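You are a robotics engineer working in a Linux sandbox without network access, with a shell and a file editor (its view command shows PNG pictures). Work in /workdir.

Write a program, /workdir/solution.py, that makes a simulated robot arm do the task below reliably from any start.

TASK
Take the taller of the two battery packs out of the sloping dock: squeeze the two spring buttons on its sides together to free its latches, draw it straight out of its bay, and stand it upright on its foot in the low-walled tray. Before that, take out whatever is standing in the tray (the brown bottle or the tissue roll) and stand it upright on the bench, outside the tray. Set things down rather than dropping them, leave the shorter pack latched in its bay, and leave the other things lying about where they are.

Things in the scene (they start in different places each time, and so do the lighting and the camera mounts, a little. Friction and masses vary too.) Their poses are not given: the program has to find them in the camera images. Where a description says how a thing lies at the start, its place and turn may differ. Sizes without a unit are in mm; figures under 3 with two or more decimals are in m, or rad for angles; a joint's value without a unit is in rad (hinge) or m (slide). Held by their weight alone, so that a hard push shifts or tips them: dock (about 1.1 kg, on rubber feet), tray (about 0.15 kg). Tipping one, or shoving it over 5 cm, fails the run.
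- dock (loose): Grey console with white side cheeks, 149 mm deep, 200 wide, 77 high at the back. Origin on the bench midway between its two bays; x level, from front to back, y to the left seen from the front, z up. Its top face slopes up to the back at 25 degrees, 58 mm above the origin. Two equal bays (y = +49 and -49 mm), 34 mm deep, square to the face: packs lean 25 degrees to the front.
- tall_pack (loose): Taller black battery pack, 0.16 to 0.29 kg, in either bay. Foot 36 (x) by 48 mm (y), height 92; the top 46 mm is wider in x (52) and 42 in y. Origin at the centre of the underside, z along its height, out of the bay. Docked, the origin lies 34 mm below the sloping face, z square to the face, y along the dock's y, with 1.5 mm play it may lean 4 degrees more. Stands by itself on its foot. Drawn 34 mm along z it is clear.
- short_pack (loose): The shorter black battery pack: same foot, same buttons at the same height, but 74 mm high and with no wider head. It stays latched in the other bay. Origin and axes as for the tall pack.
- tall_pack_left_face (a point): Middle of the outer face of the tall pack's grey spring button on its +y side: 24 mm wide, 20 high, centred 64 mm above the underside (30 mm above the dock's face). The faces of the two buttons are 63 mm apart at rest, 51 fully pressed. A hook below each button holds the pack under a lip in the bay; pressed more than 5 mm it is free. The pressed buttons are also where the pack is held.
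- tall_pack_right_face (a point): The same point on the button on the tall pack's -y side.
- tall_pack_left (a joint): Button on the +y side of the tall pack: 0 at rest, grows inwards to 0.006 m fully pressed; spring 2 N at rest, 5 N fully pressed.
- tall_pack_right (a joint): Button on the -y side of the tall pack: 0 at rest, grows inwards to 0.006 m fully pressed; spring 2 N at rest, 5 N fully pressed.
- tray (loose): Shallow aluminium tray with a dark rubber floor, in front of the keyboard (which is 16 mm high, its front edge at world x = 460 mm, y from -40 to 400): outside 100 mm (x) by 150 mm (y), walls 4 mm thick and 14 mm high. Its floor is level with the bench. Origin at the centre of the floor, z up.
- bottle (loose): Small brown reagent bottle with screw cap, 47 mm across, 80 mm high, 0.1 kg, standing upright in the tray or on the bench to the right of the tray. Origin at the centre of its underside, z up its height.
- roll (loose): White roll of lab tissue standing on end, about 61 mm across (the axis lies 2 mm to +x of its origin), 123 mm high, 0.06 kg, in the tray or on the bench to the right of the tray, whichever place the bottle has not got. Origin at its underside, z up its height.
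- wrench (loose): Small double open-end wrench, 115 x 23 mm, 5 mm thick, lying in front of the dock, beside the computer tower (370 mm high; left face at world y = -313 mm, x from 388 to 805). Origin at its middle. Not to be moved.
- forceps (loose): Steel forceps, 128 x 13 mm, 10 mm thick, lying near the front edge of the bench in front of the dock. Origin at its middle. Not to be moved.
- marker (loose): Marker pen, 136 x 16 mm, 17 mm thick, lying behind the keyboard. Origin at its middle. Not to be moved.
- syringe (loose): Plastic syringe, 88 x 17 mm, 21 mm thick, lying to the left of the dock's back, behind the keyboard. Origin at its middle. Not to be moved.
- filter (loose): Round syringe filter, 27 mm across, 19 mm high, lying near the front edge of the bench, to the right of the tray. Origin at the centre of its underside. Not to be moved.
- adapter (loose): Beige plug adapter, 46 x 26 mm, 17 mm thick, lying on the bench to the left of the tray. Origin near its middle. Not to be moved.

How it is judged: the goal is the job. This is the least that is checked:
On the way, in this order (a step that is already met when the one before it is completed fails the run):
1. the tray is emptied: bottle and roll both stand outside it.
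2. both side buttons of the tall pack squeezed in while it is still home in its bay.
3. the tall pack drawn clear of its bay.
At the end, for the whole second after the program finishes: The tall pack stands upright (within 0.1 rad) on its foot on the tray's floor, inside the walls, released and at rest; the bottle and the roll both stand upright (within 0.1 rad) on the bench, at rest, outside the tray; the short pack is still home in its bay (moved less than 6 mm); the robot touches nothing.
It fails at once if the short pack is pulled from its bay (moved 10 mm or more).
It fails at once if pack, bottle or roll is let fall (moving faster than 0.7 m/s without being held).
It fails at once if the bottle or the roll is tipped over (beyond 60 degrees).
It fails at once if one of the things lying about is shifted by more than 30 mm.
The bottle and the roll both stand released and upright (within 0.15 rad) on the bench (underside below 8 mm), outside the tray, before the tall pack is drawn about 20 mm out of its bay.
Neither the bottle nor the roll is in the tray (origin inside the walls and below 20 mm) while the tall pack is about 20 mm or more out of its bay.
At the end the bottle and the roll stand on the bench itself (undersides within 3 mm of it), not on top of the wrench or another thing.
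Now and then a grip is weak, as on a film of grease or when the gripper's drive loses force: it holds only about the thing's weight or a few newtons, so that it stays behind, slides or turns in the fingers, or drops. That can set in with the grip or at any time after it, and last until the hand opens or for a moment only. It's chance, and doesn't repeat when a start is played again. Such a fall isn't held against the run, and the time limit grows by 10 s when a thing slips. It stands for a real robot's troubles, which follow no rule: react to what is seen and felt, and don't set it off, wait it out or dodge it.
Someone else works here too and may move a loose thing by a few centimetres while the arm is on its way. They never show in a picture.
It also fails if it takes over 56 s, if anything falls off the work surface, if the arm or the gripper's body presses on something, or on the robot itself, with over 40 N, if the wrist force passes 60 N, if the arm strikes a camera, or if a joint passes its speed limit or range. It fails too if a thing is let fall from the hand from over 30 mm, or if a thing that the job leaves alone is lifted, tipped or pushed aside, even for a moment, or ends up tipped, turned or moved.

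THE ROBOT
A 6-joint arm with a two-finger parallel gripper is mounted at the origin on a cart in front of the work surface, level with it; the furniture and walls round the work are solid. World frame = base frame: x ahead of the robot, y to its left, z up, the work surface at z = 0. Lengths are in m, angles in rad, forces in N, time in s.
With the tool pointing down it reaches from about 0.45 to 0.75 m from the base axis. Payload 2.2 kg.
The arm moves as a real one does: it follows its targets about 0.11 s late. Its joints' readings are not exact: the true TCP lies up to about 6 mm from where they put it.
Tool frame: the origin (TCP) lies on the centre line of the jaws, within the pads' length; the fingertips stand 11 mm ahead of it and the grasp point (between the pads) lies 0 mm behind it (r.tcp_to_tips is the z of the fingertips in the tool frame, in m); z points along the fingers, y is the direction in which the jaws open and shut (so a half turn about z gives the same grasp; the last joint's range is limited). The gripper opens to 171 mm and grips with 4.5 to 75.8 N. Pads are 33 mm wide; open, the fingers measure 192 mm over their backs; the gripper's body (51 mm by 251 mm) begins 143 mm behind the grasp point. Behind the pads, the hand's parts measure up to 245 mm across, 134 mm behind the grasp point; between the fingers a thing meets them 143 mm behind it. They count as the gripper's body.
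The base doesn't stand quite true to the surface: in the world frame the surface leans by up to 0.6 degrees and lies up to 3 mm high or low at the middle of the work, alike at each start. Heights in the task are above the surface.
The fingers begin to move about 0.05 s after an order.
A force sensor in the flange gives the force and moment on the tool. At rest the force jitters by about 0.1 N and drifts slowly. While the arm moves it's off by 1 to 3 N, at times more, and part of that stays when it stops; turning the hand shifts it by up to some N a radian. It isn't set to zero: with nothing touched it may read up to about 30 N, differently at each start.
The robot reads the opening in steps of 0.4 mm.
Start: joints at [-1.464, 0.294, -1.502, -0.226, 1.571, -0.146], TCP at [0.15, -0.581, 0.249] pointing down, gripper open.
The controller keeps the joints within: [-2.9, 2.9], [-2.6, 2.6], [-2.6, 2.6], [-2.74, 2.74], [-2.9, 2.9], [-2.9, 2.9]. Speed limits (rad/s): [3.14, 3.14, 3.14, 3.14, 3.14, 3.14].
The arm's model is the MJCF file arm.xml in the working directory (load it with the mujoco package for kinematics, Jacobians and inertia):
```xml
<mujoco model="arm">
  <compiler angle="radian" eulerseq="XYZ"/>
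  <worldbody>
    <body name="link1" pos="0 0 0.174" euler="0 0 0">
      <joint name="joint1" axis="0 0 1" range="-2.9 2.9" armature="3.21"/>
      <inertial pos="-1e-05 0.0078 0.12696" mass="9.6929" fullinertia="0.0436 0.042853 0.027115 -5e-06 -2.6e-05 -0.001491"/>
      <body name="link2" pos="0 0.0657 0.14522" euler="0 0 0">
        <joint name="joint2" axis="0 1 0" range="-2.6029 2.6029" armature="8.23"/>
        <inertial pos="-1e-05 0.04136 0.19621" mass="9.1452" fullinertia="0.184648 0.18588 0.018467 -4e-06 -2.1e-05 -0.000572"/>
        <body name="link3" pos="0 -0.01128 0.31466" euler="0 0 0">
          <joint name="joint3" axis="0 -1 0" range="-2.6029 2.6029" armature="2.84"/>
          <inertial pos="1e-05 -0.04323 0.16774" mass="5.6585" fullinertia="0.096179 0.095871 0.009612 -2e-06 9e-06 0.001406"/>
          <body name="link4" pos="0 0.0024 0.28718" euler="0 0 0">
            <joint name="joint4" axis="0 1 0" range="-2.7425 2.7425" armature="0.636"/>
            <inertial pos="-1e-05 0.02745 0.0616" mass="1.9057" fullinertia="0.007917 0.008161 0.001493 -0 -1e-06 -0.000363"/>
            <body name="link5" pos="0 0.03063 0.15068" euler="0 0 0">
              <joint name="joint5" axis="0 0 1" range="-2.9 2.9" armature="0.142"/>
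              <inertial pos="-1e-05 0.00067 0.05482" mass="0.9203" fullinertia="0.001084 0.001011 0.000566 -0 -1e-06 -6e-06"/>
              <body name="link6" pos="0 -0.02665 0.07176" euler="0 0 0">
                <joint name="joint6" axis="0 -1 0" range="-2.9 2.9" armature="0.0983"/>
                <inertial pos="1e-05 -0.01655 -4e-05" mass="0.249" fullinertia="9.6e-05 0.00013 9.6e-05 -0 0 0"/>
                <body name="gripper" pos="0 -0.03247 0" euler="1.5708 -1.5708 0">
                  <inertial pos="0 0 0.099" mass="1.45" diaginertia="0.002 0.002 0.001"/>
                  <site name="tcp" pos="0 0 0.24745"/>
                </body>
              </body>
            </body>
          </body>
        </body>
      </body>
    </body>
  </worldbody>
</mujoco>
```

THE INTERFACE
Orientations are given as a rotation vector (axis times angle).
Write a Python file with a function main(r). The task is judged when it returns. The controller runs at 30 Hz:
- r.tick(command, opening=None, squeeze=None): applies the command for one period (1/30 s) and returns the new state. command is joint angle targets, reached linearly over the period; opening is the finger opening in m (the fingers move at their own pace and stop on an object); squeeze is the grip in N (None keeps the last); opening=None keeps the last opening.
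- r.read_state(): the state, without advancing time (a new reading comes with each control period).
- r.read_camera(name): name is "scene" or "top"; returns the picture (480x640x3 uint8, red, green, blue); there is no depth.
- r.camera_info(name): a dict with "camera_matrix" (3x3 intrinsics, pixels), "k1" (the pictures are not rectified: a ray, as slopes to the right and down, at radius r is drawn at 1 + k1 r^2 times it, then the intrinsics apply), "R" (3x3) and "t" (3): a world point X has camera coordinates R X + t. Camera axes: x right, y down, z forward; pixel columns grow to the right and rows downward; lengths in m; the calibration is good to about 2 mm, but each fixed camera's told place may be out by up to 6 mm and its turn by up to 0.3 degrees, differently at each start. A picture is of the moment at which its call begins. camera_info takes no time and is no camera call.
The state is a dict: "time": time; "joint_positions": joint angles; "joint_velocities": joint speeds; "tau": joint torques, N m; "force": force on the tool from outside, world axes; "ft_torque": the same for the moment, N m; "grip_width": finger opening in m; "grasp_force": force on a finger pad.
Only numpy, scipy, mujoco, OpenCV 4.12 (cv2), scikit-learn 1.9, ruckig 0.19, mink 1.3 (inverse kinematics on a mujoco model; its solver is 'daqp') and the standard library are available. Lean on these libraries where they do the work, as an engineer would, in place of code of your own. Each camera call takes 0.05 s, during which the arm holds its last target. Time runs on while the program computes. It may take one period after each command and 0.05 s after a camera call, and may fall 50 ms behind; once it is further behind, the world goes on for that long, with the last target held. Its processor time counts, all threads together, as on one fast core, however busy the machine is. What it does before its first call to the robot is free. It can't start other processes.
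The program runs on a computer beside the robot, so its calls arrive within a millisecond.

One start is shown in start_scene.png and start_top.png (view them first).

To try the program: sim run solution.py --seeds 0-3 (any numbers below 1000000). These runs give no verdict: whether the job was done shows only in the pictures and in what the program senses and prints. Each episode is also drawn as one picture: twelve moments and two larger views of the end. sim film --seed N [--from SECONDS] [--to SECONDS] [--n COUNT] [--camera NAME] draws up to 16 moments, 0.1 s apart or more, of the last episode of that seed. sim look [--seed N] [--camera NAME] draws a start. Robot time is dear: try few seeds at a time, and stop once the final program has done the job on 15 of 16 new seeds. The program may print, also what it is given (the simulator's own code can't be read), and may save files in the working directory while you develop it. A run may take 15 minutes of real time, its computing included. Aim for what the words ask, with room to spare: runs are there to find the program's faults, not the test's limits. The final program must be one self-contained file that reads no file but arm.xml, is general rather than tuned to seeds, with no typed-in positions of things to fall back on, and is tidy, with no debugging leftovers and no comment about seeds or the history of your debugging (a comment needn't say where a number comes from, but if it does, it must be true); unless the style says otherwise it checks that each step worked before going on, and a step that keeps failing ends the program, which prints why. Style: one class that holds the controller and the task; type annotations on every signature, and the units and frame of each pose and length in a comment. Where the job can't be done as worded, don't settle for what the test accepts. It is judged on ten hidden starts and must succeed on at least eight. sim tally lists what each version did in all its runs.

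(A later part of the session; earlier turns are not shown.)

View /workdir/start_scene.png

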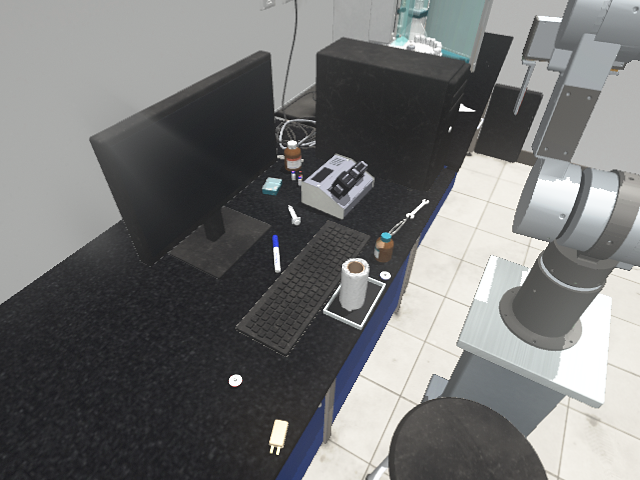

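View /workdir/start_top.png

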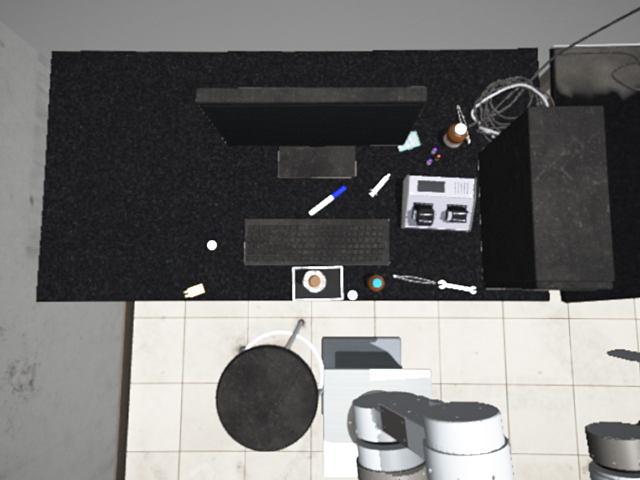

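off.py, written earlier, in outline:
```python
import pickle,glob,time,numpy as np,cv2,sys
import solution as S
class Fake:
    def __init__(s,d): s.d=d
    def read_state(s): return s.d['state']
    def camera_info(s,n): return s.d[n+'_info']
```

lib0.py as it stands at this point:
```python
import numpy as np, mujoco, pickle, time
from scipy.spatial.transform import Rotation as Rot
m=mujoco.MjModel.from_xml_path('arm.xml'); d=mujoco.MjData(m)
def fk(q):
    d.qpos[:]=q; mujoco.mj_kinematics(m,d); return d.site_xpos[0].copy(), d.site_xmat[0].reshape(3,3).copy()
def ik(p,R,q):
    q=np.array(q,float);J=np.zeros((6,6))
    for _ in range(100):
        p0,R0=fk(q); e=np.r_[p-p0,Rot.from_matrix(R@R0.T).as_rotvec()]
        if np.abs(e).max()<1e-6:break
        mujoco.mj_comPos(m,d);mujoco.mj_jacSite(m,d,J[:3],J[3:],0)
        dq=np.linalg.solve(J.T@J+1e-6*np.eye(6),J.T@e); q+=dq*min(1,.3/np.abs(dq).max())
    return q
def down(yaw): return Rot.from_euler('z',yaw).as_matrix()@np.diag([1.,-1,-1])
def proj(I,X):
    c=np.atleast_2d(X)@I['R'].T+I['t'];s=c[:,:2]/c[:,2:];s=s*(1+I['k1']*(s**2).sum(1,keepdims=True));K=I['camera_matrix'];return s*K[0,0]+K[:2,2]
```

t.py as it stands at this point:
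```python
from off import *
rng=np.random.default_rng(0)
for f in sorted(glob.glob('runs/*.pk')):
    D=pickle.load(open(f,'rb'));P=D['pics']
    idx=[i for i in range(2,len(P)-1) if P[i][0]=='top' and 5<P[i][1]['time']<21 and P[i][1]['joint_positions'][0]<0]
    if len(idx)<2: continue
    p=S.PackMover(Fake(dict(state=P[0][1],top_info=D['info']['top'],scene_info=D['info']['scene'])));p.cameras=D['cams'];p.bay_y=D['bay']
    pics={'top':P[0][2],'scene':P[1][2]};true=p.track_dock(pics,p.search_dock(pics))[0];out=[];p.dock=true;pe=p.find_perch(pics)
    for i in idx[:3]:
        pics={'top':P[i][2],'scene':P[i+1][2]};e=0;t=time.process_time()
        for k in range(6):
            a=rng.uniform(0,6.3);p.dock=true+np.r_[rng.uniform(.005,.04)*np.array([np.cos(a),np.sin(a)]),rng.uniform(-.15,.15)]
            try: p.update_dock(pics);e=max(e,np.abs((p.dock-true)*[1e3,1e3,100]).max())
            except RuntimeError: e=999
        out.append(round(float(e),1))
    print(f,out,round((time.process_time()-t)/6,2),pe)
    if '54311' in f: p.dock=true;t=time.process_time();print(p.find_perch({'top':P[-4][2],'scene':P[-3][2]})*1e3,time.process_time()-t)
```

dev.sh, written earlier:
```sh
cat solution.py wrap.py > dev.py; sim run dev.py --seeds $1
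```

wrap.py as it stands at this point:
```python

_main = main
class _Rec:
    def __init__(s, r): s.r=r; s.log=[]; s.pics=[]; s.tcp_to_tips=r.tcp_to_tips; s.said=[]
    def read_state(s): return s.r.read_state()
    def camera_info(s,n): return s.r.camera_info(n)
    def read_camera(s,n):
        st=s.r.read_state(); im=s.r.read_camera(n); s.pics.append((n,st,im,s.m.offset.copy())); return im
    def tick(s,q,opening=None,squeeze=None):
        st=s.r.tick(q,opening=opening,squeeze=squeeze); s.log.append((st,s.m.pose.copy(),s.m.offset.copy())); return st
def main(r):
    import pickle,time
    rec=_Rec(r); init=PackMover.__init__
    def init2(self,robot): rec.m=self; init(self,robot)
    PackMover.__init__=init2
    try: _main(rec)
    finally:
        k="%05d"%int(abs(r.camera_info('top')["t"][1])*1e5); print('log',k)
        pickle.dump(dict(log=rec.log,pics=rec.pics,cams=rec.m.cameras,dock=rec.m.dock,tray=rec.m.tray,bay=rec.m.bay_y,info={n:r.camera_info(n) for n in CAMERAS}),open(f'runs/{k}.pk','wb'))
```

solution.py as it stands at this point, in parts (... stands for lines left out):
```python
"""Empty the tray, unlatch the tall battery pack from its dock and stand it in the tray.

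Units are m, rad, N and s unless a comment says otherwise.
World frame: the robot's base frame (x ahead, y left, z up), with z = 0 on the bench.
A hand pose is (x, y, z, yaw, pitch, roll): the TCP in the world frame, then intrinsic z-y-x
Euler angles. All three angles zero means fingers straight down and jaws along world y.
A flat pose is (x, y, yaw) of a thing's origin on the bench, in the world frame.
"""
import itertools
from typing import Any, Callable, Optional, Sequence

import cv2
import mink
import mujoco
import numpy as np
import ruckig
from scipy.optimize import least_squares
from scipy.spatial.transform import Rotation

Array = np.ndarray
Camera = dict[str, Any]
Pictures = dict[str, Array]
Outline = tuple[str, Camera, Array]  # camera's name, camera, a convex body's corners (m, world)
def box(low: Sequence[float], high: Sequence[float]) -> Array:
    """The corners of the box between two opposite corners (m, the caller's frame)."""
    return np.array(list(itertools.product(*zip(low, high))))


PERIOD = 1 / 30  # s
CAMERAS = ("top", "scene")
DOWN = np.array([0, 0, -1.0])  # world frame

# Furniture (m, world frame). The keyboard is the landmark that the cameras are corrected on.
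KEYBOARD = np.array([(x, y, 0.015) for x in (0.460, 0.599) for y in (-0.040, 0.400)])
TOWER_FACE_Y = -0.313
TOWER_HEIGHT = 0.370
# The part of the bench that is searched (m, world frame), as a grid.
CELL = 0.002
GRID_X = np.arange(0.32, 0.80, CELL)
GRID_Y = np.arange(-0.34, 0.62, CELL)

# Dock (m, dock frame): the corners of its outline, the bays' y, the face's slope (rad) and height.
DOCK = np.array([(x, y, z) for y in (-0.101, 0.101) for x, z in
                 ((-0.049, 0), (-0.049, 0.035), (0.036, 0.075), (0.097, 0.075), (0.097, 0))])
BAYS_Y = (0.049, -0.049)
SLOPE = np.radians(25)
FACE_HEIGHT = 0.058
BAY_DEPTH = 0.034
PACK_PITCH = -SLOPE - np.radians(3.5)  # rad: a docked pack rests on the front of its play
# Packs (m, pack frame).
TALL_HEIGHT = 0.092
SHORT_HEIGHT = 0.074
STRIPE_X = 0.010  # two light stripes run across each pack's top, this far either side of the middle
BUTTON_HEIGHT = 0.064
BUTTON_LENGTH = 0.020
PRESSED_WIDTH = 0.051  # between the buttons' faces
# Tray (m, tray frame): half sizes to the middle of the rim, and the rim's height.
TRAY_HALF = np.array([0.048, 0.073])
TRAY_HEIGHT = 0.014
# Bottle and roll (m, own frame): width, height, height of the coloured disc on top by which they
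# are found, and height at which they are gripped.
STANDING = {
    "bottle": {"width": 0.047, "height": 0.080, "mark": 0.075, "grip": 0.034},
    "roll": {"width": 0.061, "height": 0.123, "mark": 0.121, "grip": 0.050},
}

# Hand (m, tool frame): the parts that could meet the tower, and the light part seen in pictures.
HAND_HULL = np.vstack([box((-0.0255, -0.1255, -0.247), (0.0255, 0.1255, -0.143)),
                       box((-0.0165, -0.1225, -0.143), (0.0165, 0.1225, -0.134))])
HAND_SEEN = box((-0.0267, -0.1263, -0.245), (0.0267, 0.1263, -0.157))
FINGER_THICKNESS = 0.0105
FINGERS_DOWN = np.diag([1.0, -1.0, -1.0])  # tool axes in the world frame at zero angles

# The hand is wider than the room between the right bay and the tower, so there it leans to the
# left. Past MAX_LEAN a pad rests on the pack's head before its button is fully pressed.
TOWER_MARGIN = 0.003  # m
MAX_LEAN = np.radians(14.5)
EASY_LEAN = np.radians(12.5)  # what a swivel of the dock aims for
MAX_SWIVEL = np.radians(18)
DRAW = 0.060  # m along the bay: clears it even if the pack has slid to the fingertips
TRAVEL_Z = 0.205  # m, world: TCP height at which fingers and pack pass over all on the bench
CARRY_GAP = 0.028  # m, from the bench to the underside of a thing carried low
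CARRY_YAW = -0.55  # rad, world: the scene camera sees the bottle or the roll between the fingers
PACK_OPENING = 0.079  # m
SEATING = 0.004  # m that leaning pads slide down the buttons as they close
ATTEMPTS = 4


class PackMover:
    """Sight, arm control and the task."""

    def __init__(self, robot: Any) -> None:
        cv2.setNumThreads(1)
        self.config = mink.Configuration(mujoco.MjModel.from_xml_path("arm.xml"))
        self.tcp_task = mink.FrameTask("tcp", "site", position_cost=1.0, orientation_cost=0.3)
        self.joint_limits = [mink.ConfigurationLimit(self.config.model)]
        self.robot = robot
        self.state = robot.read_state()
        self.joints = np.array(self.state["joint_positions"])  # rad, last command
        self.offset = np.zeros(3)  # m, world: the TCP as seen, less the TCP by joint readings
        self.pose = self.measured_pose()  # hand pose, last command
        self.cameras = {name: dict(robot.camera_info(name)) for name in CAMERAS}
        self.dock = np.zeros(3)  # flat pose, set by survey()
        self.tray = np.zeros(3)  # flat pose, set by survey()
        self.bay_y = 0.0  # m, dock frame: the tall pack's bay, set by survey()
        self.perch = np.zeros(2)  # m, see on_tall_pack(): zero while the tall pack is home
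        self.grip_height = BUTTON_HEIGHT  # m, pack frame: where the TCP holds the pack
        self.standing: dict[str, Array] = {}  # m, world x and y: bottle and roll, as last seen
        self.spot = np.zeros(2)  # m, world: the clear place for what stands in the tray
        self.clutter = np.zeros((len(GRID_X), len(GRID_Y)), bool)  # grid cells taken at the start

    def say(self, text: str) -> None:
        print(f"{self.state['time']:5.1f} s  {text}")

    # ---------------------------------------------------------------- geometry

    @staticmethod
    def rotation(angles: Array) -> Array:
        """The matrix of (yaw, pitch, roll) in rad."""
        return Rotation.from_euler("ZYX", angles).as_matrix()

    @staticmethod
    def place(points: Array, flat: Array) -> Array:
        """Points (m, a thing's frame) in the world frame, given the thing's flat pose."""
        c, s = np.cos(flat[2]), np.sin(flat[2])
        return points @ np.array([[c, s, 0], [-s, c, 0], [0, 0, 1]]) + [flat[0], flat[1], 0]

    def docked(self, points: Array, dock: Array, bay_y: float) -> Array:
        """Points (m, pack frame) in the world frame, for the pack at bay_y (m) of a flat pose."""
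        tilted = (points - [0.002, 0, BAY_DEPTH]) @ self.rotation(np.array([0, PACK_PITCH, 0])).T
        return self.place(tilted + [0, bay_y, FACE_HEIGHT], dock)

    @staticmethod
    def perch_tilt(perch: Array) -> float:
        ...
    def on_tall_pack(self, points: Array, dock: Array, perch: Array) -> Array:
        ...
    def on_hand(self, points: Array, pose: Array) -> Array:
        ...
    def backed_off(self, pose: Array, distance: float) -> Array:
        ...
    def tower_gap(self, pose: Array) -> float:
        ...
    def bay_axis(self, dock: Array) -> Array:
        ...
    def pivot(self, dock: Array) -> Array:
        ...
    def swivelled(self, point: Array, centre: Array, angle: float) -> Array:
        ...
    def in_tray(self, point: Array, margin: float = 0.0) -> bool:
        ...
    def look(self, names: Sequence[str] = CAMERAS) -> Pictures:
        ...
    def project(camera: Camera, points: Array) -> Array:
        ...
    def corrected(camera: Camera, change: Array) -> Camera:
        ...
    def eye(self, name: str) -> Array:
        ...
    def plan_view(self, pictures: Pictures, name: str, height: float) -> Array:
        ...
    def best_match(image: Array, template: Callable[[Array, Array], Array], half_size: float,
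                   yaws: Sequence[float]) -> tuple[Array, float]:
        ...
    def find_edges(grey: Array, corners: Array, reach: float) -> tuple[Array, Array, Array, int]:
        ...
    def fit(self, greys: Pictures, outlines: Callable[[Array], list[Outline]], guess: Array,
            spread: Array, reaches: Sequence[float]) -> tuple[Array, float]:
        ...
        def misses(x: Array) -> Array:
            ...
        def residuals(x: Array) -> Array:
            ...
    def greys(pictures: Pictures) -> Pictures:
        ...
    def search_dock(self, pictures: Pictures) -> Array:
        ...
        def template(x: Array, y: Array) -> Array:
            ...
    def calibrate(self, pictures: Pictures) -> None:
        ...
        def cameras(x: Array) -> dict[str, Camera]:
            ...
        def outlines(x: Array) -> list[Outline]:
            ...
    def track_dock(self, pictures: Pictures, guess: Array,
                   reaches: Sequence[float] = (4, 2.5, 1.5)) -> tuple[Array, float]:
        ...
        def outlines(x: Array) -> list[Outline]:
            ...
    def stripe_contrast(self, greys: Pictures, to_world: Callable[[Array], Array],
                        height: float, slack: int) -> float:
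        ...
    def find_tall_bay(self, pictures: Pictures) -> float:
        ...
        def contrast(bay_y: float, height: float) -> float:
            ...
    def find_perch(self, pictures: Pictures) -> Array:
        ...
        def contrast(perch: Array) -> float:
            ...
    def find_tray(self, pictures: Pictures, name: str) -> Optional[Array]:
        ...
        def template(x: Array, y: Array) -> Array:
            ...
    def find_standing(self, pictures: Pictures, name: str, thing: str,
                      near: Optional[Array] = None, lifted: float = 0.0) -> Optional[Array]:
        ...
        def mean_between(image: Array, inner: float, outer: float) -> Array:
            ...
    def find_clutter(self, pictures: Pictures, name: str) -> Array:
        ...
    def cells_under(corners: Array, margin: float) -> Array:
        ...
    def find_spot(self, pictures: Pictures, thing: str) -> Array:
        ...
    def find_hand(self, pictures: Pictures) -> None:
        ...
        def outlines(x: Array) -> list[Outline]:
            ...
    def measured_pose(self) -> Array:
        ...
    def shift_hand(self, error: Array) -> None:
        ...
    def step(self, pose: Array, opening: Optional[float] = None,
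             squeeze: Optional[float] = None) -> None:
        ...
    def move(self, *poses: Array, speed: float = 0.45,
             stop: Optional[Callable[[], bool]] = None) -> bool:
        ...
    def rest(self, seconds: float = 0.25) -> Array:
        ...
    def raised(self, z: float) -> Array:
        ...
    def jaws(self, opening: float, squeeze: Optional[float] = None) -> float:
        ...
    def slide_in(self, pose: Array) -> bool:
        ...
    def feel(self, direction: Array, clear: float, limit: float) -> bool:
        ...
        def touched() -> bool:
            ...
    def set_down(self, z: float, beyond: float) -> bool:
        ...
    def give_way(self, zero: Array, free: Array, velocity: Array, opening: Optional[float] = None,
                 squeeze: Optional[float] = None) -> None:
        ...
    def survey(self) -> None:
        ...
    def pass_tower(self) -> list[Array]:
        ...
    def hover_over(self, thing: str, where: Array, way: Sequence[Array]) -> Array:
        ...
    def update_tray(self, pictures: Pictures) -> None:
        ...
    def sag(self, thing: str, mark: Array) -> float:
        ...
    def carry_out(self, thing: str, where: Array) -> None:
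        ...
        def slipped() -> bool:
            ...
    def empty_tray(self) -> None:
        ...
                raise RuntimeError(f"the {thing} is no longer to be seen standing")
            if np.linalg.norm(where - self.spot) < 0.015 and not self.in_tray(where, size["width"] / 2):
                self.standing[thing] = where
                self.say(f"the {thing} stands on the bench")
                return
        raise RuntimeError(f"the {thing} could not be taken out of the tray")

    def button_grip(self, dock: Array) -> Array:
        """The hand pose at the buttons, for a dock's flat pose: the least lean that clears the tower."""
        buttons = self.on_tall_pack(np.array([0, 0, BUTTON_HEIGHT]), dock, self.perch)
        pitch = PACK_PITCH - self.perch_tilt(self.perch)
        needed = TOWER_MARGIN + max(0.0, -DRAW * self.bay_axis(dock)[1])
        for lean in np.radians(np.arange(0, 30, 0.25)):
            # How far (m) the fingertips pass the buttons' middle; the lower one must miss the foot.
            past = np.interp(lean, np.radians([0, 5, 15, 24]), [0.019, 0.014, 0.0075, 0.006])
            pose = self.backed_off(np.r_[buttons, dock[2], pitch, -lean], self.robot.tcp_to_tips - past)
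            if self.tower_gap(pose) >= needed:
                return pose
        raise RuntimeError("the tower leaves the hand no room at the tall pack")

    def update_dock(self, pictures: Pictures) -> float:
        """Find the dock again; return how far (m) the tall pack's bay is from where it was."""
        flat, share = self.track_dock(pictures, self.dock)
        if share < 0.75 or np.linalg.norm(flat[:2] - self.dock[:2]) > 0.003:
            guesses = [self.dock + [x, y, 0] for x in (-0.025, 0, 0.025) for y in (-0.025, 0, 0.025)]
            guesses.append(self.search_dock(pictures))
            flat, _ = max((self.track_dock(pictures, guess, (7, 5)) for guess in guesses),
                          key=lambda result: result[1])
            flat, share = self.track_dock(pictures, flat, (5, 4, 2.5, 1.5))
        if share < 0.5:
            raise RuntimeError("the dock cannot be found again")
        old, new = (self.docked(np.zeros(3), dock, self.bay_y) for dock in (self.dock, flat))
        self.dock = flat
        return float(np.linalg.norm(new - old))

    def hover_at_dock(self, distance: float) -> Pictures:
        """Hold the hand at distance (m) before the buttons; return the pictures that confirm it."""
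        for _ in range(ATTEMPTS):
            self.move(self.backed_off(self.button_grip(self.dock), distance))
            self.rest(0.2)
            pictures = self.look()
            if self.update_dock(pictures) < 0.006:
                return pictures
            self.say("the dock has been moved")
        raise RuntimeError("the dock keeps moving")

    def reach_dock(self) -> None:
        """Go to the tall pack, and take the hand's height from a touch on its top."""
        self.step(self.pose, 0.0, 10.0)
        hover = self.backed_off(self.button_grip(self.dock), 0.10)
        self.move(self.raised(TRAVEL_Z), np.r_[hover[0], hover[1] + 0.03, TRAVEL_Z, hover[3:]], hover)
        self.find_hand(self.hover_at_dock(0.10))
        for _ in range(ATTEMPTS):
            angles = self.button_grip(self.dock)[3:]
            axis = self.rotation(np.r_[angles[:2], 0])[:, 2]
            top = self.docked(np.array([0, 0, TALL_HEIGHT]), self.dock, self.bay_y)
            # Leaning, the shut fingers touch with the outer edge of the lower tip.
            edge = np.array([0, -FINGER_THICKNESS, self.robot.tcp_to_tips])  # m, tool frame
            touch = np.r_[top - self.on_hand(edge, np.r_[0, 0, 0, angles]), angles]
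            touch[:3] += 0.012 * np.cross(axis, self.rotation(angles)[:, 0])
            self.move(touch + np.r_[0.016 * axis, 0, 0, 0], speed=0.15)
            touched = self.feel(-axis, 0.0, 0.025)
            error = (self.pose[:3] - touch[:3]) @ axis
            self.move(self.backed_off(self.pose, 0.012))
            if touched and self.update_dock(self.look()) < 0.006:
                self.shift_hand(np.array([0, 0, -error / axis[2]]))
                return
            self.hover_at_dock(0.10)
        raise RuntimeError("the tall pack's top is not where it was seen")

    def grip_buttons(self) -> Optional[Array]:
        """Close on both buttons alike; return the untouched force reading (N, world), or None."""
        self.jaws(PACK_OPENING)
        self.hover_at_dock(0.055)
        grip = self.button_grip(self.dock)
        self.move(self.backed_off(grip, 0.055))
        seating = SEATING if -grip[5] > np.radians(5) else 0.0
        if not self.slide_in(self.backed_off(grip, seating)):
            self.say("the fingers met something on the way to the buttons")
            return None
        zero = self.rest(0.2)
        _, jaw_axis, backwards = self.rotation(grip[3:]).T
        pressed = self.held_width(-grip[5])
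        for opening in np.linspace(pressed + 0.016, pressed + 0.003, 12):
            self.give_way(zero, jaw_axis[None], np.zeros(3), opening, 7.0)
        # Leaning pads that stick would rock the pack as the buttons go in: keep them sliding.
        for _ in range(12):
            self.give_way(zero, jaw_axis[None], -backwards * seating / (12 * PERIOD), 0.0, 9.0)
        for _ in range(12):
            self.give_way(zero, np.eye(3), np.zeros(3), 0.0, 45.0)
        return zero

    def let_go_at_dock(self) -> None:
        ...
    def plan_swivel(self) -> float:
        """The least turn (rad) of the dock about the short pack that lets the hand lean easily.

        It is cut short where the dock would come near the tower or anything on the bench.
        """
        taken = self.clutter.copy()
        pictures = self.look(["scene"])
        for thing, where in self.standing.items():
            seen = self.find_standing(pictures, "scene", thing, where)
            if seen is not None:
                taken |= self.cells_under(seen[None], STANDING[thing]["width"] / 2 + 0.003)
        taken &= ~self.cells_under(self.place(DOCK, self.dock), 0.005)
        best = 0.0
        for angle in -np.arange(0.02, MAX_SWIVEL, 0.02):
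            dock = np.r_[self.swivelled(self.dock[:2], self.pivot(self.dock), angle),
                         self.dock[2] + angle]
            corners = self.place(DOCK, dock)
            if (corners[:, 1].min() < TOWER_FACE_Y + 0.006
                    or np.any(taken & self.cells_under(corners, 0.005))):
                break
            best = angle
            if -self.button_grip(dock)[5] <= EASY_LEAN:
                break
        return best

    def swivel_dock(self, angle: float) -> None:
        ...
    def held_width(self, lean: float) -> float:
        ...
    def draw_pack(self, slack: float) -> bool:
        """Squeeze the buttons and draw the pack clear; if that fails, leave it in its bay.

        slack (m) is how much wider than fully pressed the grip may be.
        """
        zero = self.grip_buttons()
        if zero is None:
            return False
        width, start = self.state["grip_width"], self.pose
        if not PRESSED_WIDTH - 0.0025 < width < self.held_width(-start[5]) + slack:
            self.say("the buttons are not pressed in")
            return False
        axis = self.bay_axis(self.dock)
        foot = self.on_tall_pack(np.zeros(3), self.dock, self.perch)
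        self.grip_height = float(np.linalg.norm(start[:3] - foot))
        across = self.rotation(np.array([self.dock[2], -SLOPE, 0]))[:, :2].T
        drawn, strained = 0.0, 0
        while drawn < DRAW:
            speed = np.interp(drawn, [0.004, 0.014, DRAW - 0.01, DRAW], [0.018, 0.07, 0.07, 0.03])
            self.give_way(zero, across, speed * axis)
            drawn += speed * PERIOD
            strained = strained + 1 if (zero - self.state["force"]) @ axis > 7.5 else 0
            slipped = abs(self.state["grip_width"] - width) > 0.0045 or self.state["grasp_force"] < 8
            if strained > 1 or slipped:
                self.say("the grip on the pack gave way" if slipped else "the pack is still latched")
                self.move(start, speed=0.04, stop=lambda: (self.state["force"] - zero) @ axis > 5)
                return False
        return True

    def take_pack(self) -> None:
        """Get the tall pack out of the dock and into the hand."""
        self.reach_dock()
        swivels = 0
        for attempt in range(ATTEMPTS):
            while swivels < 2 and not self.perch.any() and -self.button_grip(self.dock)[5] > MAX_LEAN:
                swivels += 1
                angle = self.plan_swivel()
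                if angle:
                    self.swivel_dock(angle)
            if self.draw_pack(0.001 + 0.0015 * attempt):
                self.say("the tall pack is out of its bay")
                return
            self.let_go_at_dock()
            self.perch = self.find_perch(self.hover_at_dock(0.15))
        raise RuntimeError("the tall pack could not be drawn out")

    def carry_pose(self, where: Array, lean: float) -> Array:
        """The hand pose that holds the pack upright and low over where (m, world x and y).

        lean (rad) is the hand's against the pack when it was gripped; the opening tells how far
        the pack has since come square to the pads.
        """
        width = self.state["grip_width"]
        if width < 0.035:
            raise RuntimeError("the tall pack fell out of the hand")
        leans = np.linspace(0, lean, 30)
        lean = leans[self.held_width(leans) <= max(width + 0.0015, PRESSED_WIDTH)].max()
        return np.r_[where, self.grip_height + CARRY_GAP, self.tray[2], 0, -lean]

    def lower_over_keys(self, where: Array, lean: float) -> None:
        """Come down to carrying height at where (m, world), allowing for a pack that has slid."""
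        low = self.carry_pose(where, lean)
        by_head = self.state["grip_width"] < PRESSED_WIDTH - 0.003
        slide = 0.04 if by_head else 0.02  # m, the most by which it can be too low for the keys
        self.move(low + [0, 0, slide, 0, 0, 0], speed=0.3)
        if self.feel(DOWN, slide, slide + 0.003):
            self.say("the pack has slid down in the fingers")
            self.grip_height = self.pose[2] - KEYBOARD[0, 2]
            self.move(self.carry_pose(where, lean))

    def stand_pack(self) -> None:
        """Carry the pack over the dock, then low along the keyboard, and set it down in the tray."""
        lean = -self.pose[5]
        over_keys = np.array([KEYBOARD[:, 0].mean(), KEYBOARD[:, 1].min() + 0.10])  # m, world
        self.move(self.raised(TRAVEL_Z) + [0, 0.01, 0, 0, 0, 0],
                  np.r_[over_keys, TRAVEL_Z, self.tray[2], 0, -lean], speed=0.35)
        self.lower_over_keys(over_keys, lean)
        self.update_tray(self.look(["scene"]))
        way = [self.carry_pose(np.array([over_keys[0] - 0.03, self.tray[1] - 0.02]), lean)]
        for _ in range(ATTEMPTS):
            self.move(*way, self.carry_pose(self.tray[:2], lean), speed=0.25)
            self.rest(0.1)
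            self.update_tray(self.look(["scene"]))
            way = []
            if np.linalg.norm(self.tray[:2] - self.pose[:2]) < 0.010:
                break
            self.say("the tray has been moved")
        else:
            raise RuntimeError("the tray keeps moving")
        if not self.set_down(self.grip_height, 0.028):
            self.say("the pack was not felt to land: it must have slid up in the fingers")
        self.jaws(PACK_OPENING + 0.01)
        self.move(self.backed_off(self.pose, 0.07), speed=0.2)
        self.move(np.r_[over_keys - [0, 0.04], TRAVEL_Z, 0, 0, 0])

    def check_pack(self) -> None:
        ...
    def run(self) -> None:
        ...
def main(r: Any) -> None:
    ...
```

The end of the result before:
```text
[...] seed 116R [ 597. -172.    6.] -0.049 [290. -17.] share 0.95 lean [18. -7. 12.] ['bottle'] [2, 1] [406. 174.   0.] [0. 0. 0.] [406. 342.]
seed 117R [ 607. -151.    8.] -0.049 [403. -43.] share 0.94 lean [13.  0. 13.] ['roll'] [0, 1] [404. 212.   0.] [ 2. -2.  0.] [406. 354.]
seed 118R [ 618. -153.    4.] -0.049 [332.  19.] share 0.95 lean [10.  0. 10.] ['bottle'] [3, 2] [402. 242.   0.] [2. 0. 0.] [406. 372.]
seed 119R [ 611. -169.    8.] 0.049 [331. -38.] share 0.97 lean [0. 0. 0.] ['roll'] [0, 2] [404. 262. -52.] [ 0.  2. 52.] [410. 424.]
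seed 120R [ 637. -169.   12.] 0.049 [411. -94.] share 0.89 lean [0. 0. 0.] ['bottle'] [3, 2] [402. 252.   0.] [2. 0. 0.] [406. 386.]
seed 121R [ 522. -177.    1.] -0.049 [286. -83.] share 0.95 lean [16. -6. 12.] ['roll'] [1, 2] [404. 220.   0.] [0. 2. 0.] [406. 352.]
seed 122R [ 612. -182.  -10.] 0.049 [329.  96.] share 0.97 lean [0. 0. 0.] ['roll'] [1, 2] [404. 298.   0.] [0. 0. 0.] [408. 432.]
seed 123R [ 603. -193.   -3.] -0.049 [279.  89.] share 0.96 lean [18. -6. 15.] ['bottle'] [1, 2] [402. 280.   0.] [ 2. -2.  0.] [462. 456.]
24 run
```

```bash
cd /workdir; sh dev.sh 102,123; python - <<'E'
s=open('inj.py').read()
s=s[:s.index("_m0=main")]+'''_m0=main
def main(r):
    fp=PackMover.find_perch
    def f(self,P): x=fp(self,P); print('perch',x); return x
    PackMover.find_perch=f
    sd=PackMover.set_down
    def g(self,z,b): x=sd(self,z,b); print('land',x,round((self.pose[2]-z)*1e3,1),self.state['grip_width']); return x
    PackMover.set_down=g
    _m0(_Inj(r,dict(a=lambda m,p:False,b=.024)))
'''
open('inj.py','w').write(s)
E
cat solution.py inj.py wrap.py > dev.py; sim run dev.py --seeds 107,113
python - <<'E'
import pickle,glob,os,numpy as np
for f in sorted(glob.glob('runs/*.pk'),key=os.path.getmtime)[-4:]:
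    q=np.array([l[0]['joint_positions'] for l in pickle.load(open(f,'rb'))['log']]);print(f,q.min(0).round(2),q.max(0).round(2))
E
```

```text
seed 102: ran (16.65 s, 0.5 s of it while the program computed)
  peaks (forces smoothed over 0.04 s; joint_speed as a share of its limit): {'wrist_N': 7.96, 'joint_speed': 0.54}; upsets: ['roll was moved 26 mm at 3.7 s']
  printed:
      4.4 s  the roll has been moved
     13.5 s  the roll stands on the bench
     15.3 s  stopped: the hand cannot reach [ 0.448 -0.094  0.205]
    log 52754
seed 123: ran (46.93 s, 0.95 s of it while the program computed)
  peaks (forces smoothed over 0.04 s; joint_speed as a share of its limit): {'wrist_N': 21.82, 'joint_speed': 0.55}; upsets: ['roll was moved 18 mm at 14.0 s']
  printed:
     12.4 s  the bottle stands on the bench
     25.4 s  swivelled the dock 5 degrees to make room; the short pack is 2 mm from where it was
     31.5 s  swivelled the dock 2 degrees to make room; the short pack is 2 mm from where it was
     36.0 s  the tall pack is out of its bay
     45.5 s  done: the tall pack stands in the tray
    log 52741
seed 102 drawn, picture: /workdir/pics/film_62_102.png
seed 123 drawn, picture: /workdir/pics/film_62_123.png
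2 run
seed 107: ran (15.52 s, 0.55 s of it while the program computed)
  peaks (forces smoothed over 0.04 s; joint_speed as a share of its limit): {'wrist_N': 5.37, 'joint_speed': 0.58}
  printed:
    land True -0.8 0.060480000000000006
     12.5 s  the roll stands on the bench
     14.2 s  stopped: the hand cannot reach [ 0.461 -0.077  0.205]
    log 53868
seed 113: ran (16.43 s, 0.75 s of it while the program computed)
  peaks (forces smoothed over 0.04 s; joint_speed as a share of its limit): {'wrist_N': 6.58, 'joint_speed': 0.58}
  printed:
    land True -0.7 0.060480000000000006
     13.2 s  the roll stands on the bench
     15.1 s  stopped: the hand cannot reach [ 0.458 -0.16   0.204]
    log 53169
seed 107 drawn, picture: /workdir/pics/film_64_107.png
seed 113 drawn, picture: /workdir/pics/film_64_113.png
2 run
runs/52754.pk [-1.49 -0.17 -2.6  -1.25  1.31 -0.21] [ 0.66  0.67 -1.14  0.45  1.57  1.21]
runs/52741.pk [-1.49 -0.16 -2.4  -2.06  1.28 -0.37] [ 0.65  0.9  -1.14  0.45  1.57  1.2 ]
runs/53868.pk [-1.49 -0.23 -2.6  -1.22  1.45 -0.21] [ 0.56  0.51 -1.14  0.45  1.65  1.11]
runs/53169.pk [-1.49 -0.22 -2.6  -1.43  1.36 -0.24] [ 0.6   0.54 -1.14  0.45  1.57  1.15]
```

```bash
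cd /workdir; python - <<'E'
s=open('solution.py').read()
def rep(a,b):
    global s
    assert s.count(a)==1,(a,s.count(a)); s=s.replace(a,b)
a=s.index("    def button_grip");b=s.index("    def update_dock")
s=s[:a]+'''    def button_grip(self, dock: Array) -> tuple[Array, Array]:
        """The hand pose at the buttons, for a dock's flat pose, and the hold that goes with it.

        The hand leans as little as clears the tower, and is tipped back as far as the elbow needs.
        """
        buttons = self.on_tall_pack(np.array([0, 0, BUTTON_HEIGHT]), dock, self.perch)
        pitch = PACK_PITCH - self.perch_tilt(self.perch)
        tip_back = max(0.0, -pitch - np.interp(np.hypot(*buttons[:2]), *PITCH_IN_REACH))
        needed = TOWER_MARGIN + max(0.0, -DRAW * self.bay_axis(dock)[1])
        for lean in np.radians(np.arange(0, 30, 0.25)):
            # How far (m) the fingertips pass the buttons' middle; the lower one must miss the foot.
            past = np.interp(lean, np.radians([0, 5, 15, 24]), [0.019, 0.014, 0.0075, 0.006])
            past -= 0.012 * np.sin(tip_back)
            hold = np.array([lean, tip_back])
            pose = self.backed_off(np.r_[buttons, self.hand_angles(dock[2], pitch, hold)],
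                                   self.robot.tcp_to_tips - past)
            if self.tower_gap(pose) >= needed:
                return pose, hold
        raise RuntimeError("the tower leaves the hand no room at the tall pack")

    def lean_needed(self, dock: Array) -> float:
        """How far (rad) the hand has to lean at the buttons, for a dock's flat pose."""
        return float(self.button_grip(dock)[1][0])

    def before_buttons(self, distance: float) -> Array:
        """The hand pose at distance (m) before the grip on the buttons."""
        return self.backed_off(self.button_grip(self.dock)[0], distance)

'''+s[b:]
rep('''    @staticmethod
    def place(''','''    @staticmethod
    def hand_angles(yaw: float, pitch: float, hold: Array) -> Array:
        """The hand's angles for a hold on a pack that has a yaw and a pitch (rad, world)."""
        pack = Rotation.from_euler("ZY", [yaw, pitch])
        return (pack * Rotation.from_euler("XY", [-hold[0], hold[1]])).as_euler("ZYX")

    @staticmethod
    def place(''')
rep('''in the world frame.
"""''','''in the world frame.
A hold is (lean, tip back): the hand's turn from the pack's axis towards the pack's +y, then its
turn about the jaws' axis towards the pack's +x.

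The hand is wider than the room between the dock's right bay and the computer tower, so there it
leans away from the tower. Where no usable lean is enough, the dock is first swivelled a few
degrees about the short pack, which so stays in its place.
"""''')
rep('''# The hand is wider than the room between the right bay and the tower, so there it leans to the
# left. Past MAX_LEAN a pad rests on the pack's head before its button is fully pressed.
TOWER_MARGIN = 0.003  # m
MAX_LEAN = np.radians(14.5)
''','''# At distances from the base axis (m), how far (rad) the elbow lets the hand pitch towards the base.
PITCH_IN_REACH = ((0.48, 0.62), np.radians((0, 30)))
TOWER_MARGIN = 0.003  # m
MAX_LEAN = np.radians(14.5)  # beyond it a pad meets the pack's head before its button is fully in
''')
rep("self.move(self.backed_off(self.button_grip(self.dock), distance))","self.move(self.before_buttons(distance))")
rep("hover = self.backed_off(self.button_grip(self.dock), 0.10)","hover = self.before_buttons(0.10)")
a=s.index("            angles = self.button_grip(self.dock)[3:]");b=s.index("            self.move(touch + np.r_[0.016")
s=s[:a]+'''            axis = self.rotation(np.array([self.dock[2], PACK_PITCH, 0]))[:, 2]
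            top = self.docked(np.array([0, 0, TALL_HEIGHT]), self.dock, self.bay_y)
            touch = self.backed_off(np.r_[top, self.before_buttons(0.0)[3:]], self.robot.tcp_to_tips)
            tips = self.on_hand(SHUT_TIPS + [0, 0, self.robot.tcp_to_tips], touch)
            touch[:3] -= axis * np.min((tips - top) @ axis)
'''+s[b:]
rep("FINGER_THICKNESS = 0.0105\n","SHUT_TIPS = box((-0.0165, -0.0105, 0), (0.0165, 0.0105, 0))  # the shut fingers' end, about its middle\n")
rep('''        grip = self.button_grip(self.dock)
        self.move(self.backed_off(grip, 0.055))
        seating = SEATING if -grip[5] >''','''        grip, self.hold = self.button_grip(self.dock)
        self.move(self.backed_off(grip, 0.055))
        seating = SEATING if self.hold[0] >''')
rep("self.held_width(-grip[5])","self.held_width(self.hold[0])")
rep("self.held_width(-start[5])","self.held_width(self.hold[0])")
rep("if -self.button_grip(dock)[5] <= EASY_LEAN","if self.lean_needed(dock) <= EASY_LEAN")
a=s.index("        swivels = 0\n");b=s.index("            if self.draw_pack(")
s=s[:a]+'''        for tolerance in np.radians((0, 2)):
            if self.lean_needed(self.dock) > MAX_LEAN + tolerance and (angle := self.plan_swivel()):
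                self.swivel_dock(angle)
        for attempt in range(ATTEMPTS):
'''+s[b:]
rep("        self.grip_height = BUTTON_HEIGHT","        self.hold = np.zeros(2)  # rad, pack frame: the hold of the latest grip on the buttons\n        self.grip_height = BUTTON_HEIGHT")
rep("def carry_pose(self, where: Array, lean: float)","def carry_pose(self, where: Array)")
rep('''        lean (rad) is the hand's against the pack when it was gripped; the opening tells how far
        the pack has since come square to the pads.
''','''        The opening tells how far the pack has come square to the pads since it was gripped.
''')
rep("np.linspace(0, lean, 30)","np.linspace(0, self.hold[0], 30)")
rep("        return np.r_[where, self.grip_height + CARRY_GAP, self.tray[2], 0, -lean]","        angles = self.hand_angles(self.tray[2], 0.0, np.array([lean, self.hold[1]]))\n        return np.r_[where, self.grip_height + CARRY_GAP, angles]")
rep("def lower_over_keys(self, where: Array, lean: float)","def lower_over_keys(self, where: Array)")
rep("        lean = -self.pose[5]\n","")
rep("np.r_[over_keys, TRAVEL_Z, self.tray[2], 0, -lean]","np.r_[over_keys, TRAVEL_Z, self.hand_angles(self.tray[2], 0.0, self.hold)]")
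s=s.replace(", lean))","))").replace(", lean)\n",")\n").replace(", lean), speed","), speed").replace("]), lean)]","]))]")
open('solution.py','w').write(s)
E
grep -n "lean)" solution.py; sed -n '/def stand_pack/,$p' solution.py
cat > t.py <<'E'
from off import *
from lib0 import ik,fk
d=pickle.load(open('data/g000.pkl','rb'));p=S.PackMover(Fake(d));p.robot.tcp_to_tips=.011
def q3(pose):
    q=ik(pose[:3],p.rotation(pose[3:])@S.FINGERS_DOWN,[-.3,.5,-1.9,-1.,1.57,-.3]);return q[2]
for x in(.48,.51,.54,.57,.6,.65):
  for by,y,yaw in((.049,-.175,0),(.049,-.13,-.3),(.049,-.17,.2),(-.049,-.18,.05),(-.049,-.18,-.12),(-.049,-.17,.25)):
    p.bay_y=by;p.dock=np.array([x,y,yaw]);g,h=p.button_grip(p.dock)
    dr=g+np.r_[.06*p.bay_axis(p.dock),0,0,0];hv=p.backed_off(g,.1)
    print(x,by,y,yaw,np.degrees(h).round(),[round(float(q3(k)),2) for k in(g,p.backed_off(g,.055),hv,p.backed_off(g,.15),dr,np.r_[dr[:2],.205,dr[3:]],np.r_[hv[0],hv[1]+.03,.205,hv[3:]])])
E
python t.py
```

```text
855:        return PRESSED_WIDTH * np.cos(lean) + BUTTON_LENGTH * np.sin(lean)
    def stand_pack(self) -> None:
        """Carry the pack over the dock, then low along the keyboard, and set it down in the tray."""
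        over_keys = np.array([KEYBOARD[:, 0].mean(), KEYBOARD[:, 1].min() + 0.10])  # m, world
        self.move(self.raised(TRAVEL_Z) + [0, 0.01, 0, 0, 0, 0],
                  np.r_[over_keys, TRAVEL_Z, self.hand_angles(self.tray[2], 0.0, self.hold)], speed=0.35)
        self.lower_over_keys(over_keys)
        self.update_tray(self.look(["scene"]))
        way = [self.carry_pose(np.array([over_keys[0] - 0.03, self.tray[1] - 0.02]))]
        for _ in range(ATTEMPTS):
            self.move(*way, self.carry_pose(self.tray[:2]), speed=0.25)
            self.rest(0.1)
            self.update_tray(self.look(["scene"]))
            way = []
            if np.linalg.norm(self.tray[:2] - self.pose[:2]) < 0.010:
                break
            self.say("the tray has been moved")
        else:
            raise RuntimeError("the tray keeps moving")
        if not self.set_down(self.grip_height, 0.028):
            self.say("the pack was not felt to land: it must have slid up in the fingers")
        self.jaws(PACK_OPENING + 0.01)
        self.move(self.backed_off(self.pose, 0.07), speed=0.2)
        self.move(np.r_[over_keys - [0, 0.04], TRAVEL_Z, 0, 0, 0])

    def check_pack(self) -> None:
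        """Confirm by sight that the pack's top is where that of a pack standing in the tray is."""
        pictures = self.look(["scene"])
        self.update_tray(pictures)
        greys = self.greys(pictures)
        contrast = max(self.stripe_contrast(
            greys, lambda points: self.place(points, self.tray + [0, 0, yaw]), TALL_HEIGHT, 20)
            for yaw in (-0.2, 0.0, 0.2))
        if contrast < 20:
            raise RuntimeError("the tall pack is not seen standing in the tray")
        self.say("done: the tall pack stands in the tray")

    def run(self) -> None:
        self.survey()
        self.empty_tray()
        self.take_pack()
        self.stand_pack()
        self.check_pack()


def main(r: Any) -> None:
    mover = PackMover(r)
    try:
        mover.run()
    except RuntimeError as error:
        mover.say(f"stopped: {error}")
0.48 0.049 -0.175 0 [ 0. 28.] [-2.26, -2.19, -2.1, -1.98, -2.27, -2.12, -2.07]
0.48 0.049 -0.13 -0.3 [ 0. 27.] [-2.26, -2.2, -2.12, -2.0, -2.28, -2.13, -2.07]
0.48 0.049 -0.17 0.2 [ 0. 29.] [-2.29, -2.21, -2.12, -2.0, -2.29, -2.14, -2.09]
0.48 -0.049 -0.18 0.05 [18. 20.] [-2.39, -2.41, -2.39, -2.33, -2.45, -2.36, -2.37]
0.48 -0.049 -0.18 -0.12 [16. 22.] [-2.35, -2.33, -2.29, -2.21, -2.39, -2.29, -2.27]
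0.48 -0.049 -0.17 0.25 [20. 19.] [-2.43, -2.48, -2.47, -2.43, -2.49, -2.42, -2.46]
0.51 0.049 -0.175 0 [ 0. 22.] [-2.28, -2.25, -2.19, -2.1, -2.31, -2.18, -2.16]
0.51 0.049 -0.13 -0.3 [ 0. 21.] [-2.29, -2.27, -2.22, -2.13, -2.33, -2.2, -2.17]
0.51 0.049 -0.17 0.2 [ 0. 24.] [-2.27, -2.22, -2.15, -2.05, -2.28, -2.15, -2.12]
0.51 -0.049 -0.18 0.05 [18. 14.] [-2.37, -2.43, -2.44, -2.42, -2.45, -2.39, -2.44]
0.51 -0.049 -0.18 -0.12 [15. 16.] [-2.34, -2.37, -2.36, -2.31, -2.41, -2.33, -2.35]
0.51 -0.049 -0.17 0.25 [21. 13.] [-2.39, -2.49, -2.53, -2.53, -2.48, -2.44, -2.52]
0.54 0.049 -0.175 0 [ 0. 16.] [-2.29, -2.3, -2.28, -2.21, -2.35, -2.23, -2.25]
0.54 0.049 -0.13 -0.3 [ 0. 15.] [-2.29, -2.32, -2.3, -2.25, -2.36, -2.26, -2.26]
0.54 0.049 -0.17 0.2 [ 0. 18.] [-2.28, -2.27, -2.22, -2.15, -2.31, -2.19, -2.2]
0.54 -0.049 -0.18 0.05 [18.  8.] [-2.32, -2.43, -2.48, -2.5, -2.43, -2.4, -2.48]
0.54 -0.049 -0.18 -0.12 [14. 10.] [-2.31, -2.39, -2.41, -2.4, -2.41, -2.35, -2.41]
0.54 -0.049 -0.17 0.25 [22.  7.] [-2.33, -2.46, -2.55, -2.6, -2.45, -2.44, -2.56]
0.57 0.049 -0.175 0 [ 0. 10.] [-2.28, -2.33, -2.35, -2.32, -2.36, -2.28, -2.32]
0.57 0.049 -0.13 -0.3 [0. 8.] [-2.26, -2.34, -2.36, -2.36, -2.36, -2.29, -2.33]
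0.57 0.049 -0.17 0.2 [ 0. 12.] [-2.27, -2.3, -2.29, -2.24, -2.33, -2.23, -2.27]
0.57 -0.049 -0.18 0.05 [18.  2.] [-2.25, -2.39, -2.49, -2.56, -2.38, -2.38, -2.51]
0.57 -0.049 -0.18 -0.12 [13.  4.] [-2.26, -2.38, -2.44, -2.48, -2.38, -2.36, -2.45]
0.57 -0.049 -0.17 0.25 [23.  1.] [-2.24, -2.41, -2.53, -2.64, -2.38, -2.41, -2.56]
0.6 0.049 -0.175 0 [0. 3.] [-2.23, -2.34, -2.39, -2.41, -2.34, -2.3, -2.38]
0.6 0.049 -0.13 -0.3 [0. 2.] [-2.2, -2.32, -2.39, -2.44, -2.32, -2.3, -2.37]
0.6 0.049 -0.17 0.2 [0. 5.] [-2.23, -2.31, -2.34, -2.33, -2.32, -2.25, -2.33]
0.6 -0.049 -0.18 0.05 [18.  0.] [-2.15, -2.31, -2.42, -2.51, -2.3, -2.31, -2.44]
0.6 -0.049 -0.18 -0.12 [13.  0.] [-2.18, -2.32, -2.41, -2.49, -2.31, -2.31, -2.43]
0.6 -0.049 -0.17 0.25 [24.  0.] [-2.14, -2.31, -2.43, -2.55, -2.28, -2.31, -2.47]
0.65 0.049 -0.175 0 [0. 0.] [-2.07, -2.2, -2.28, -2.34, -2.19, -2.17, -2.28]
0.65 0.049 -0.13 -0.3 [0. 0.] [-2.02, -2.15, -2.24, -2.3, -2.15, -2.14, -2.22]
0.65 0.049 -0.17 0.2 [0. 0.] [-2.09, -2.21, -2.27, -2.31, -2.2, -2.17, -2.28]
0.65 -0.049 -0.18 0.05 [18.  0.] [-1.98, -2.13, -2.24, -2.33, -2.12, -2.13, -2.26]
0.65 -0.049 -0.18 -0.12 [13.  0.] [-2.0, -2.14, -2.23, -2.31, -2.13, -2.13, -2.25]
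0.65 -0.049 -0.17 0.25 [24.  0.] [-1.96, -2.13, -2.26, -2.37, -2.1, -2.13, -2.29]
```

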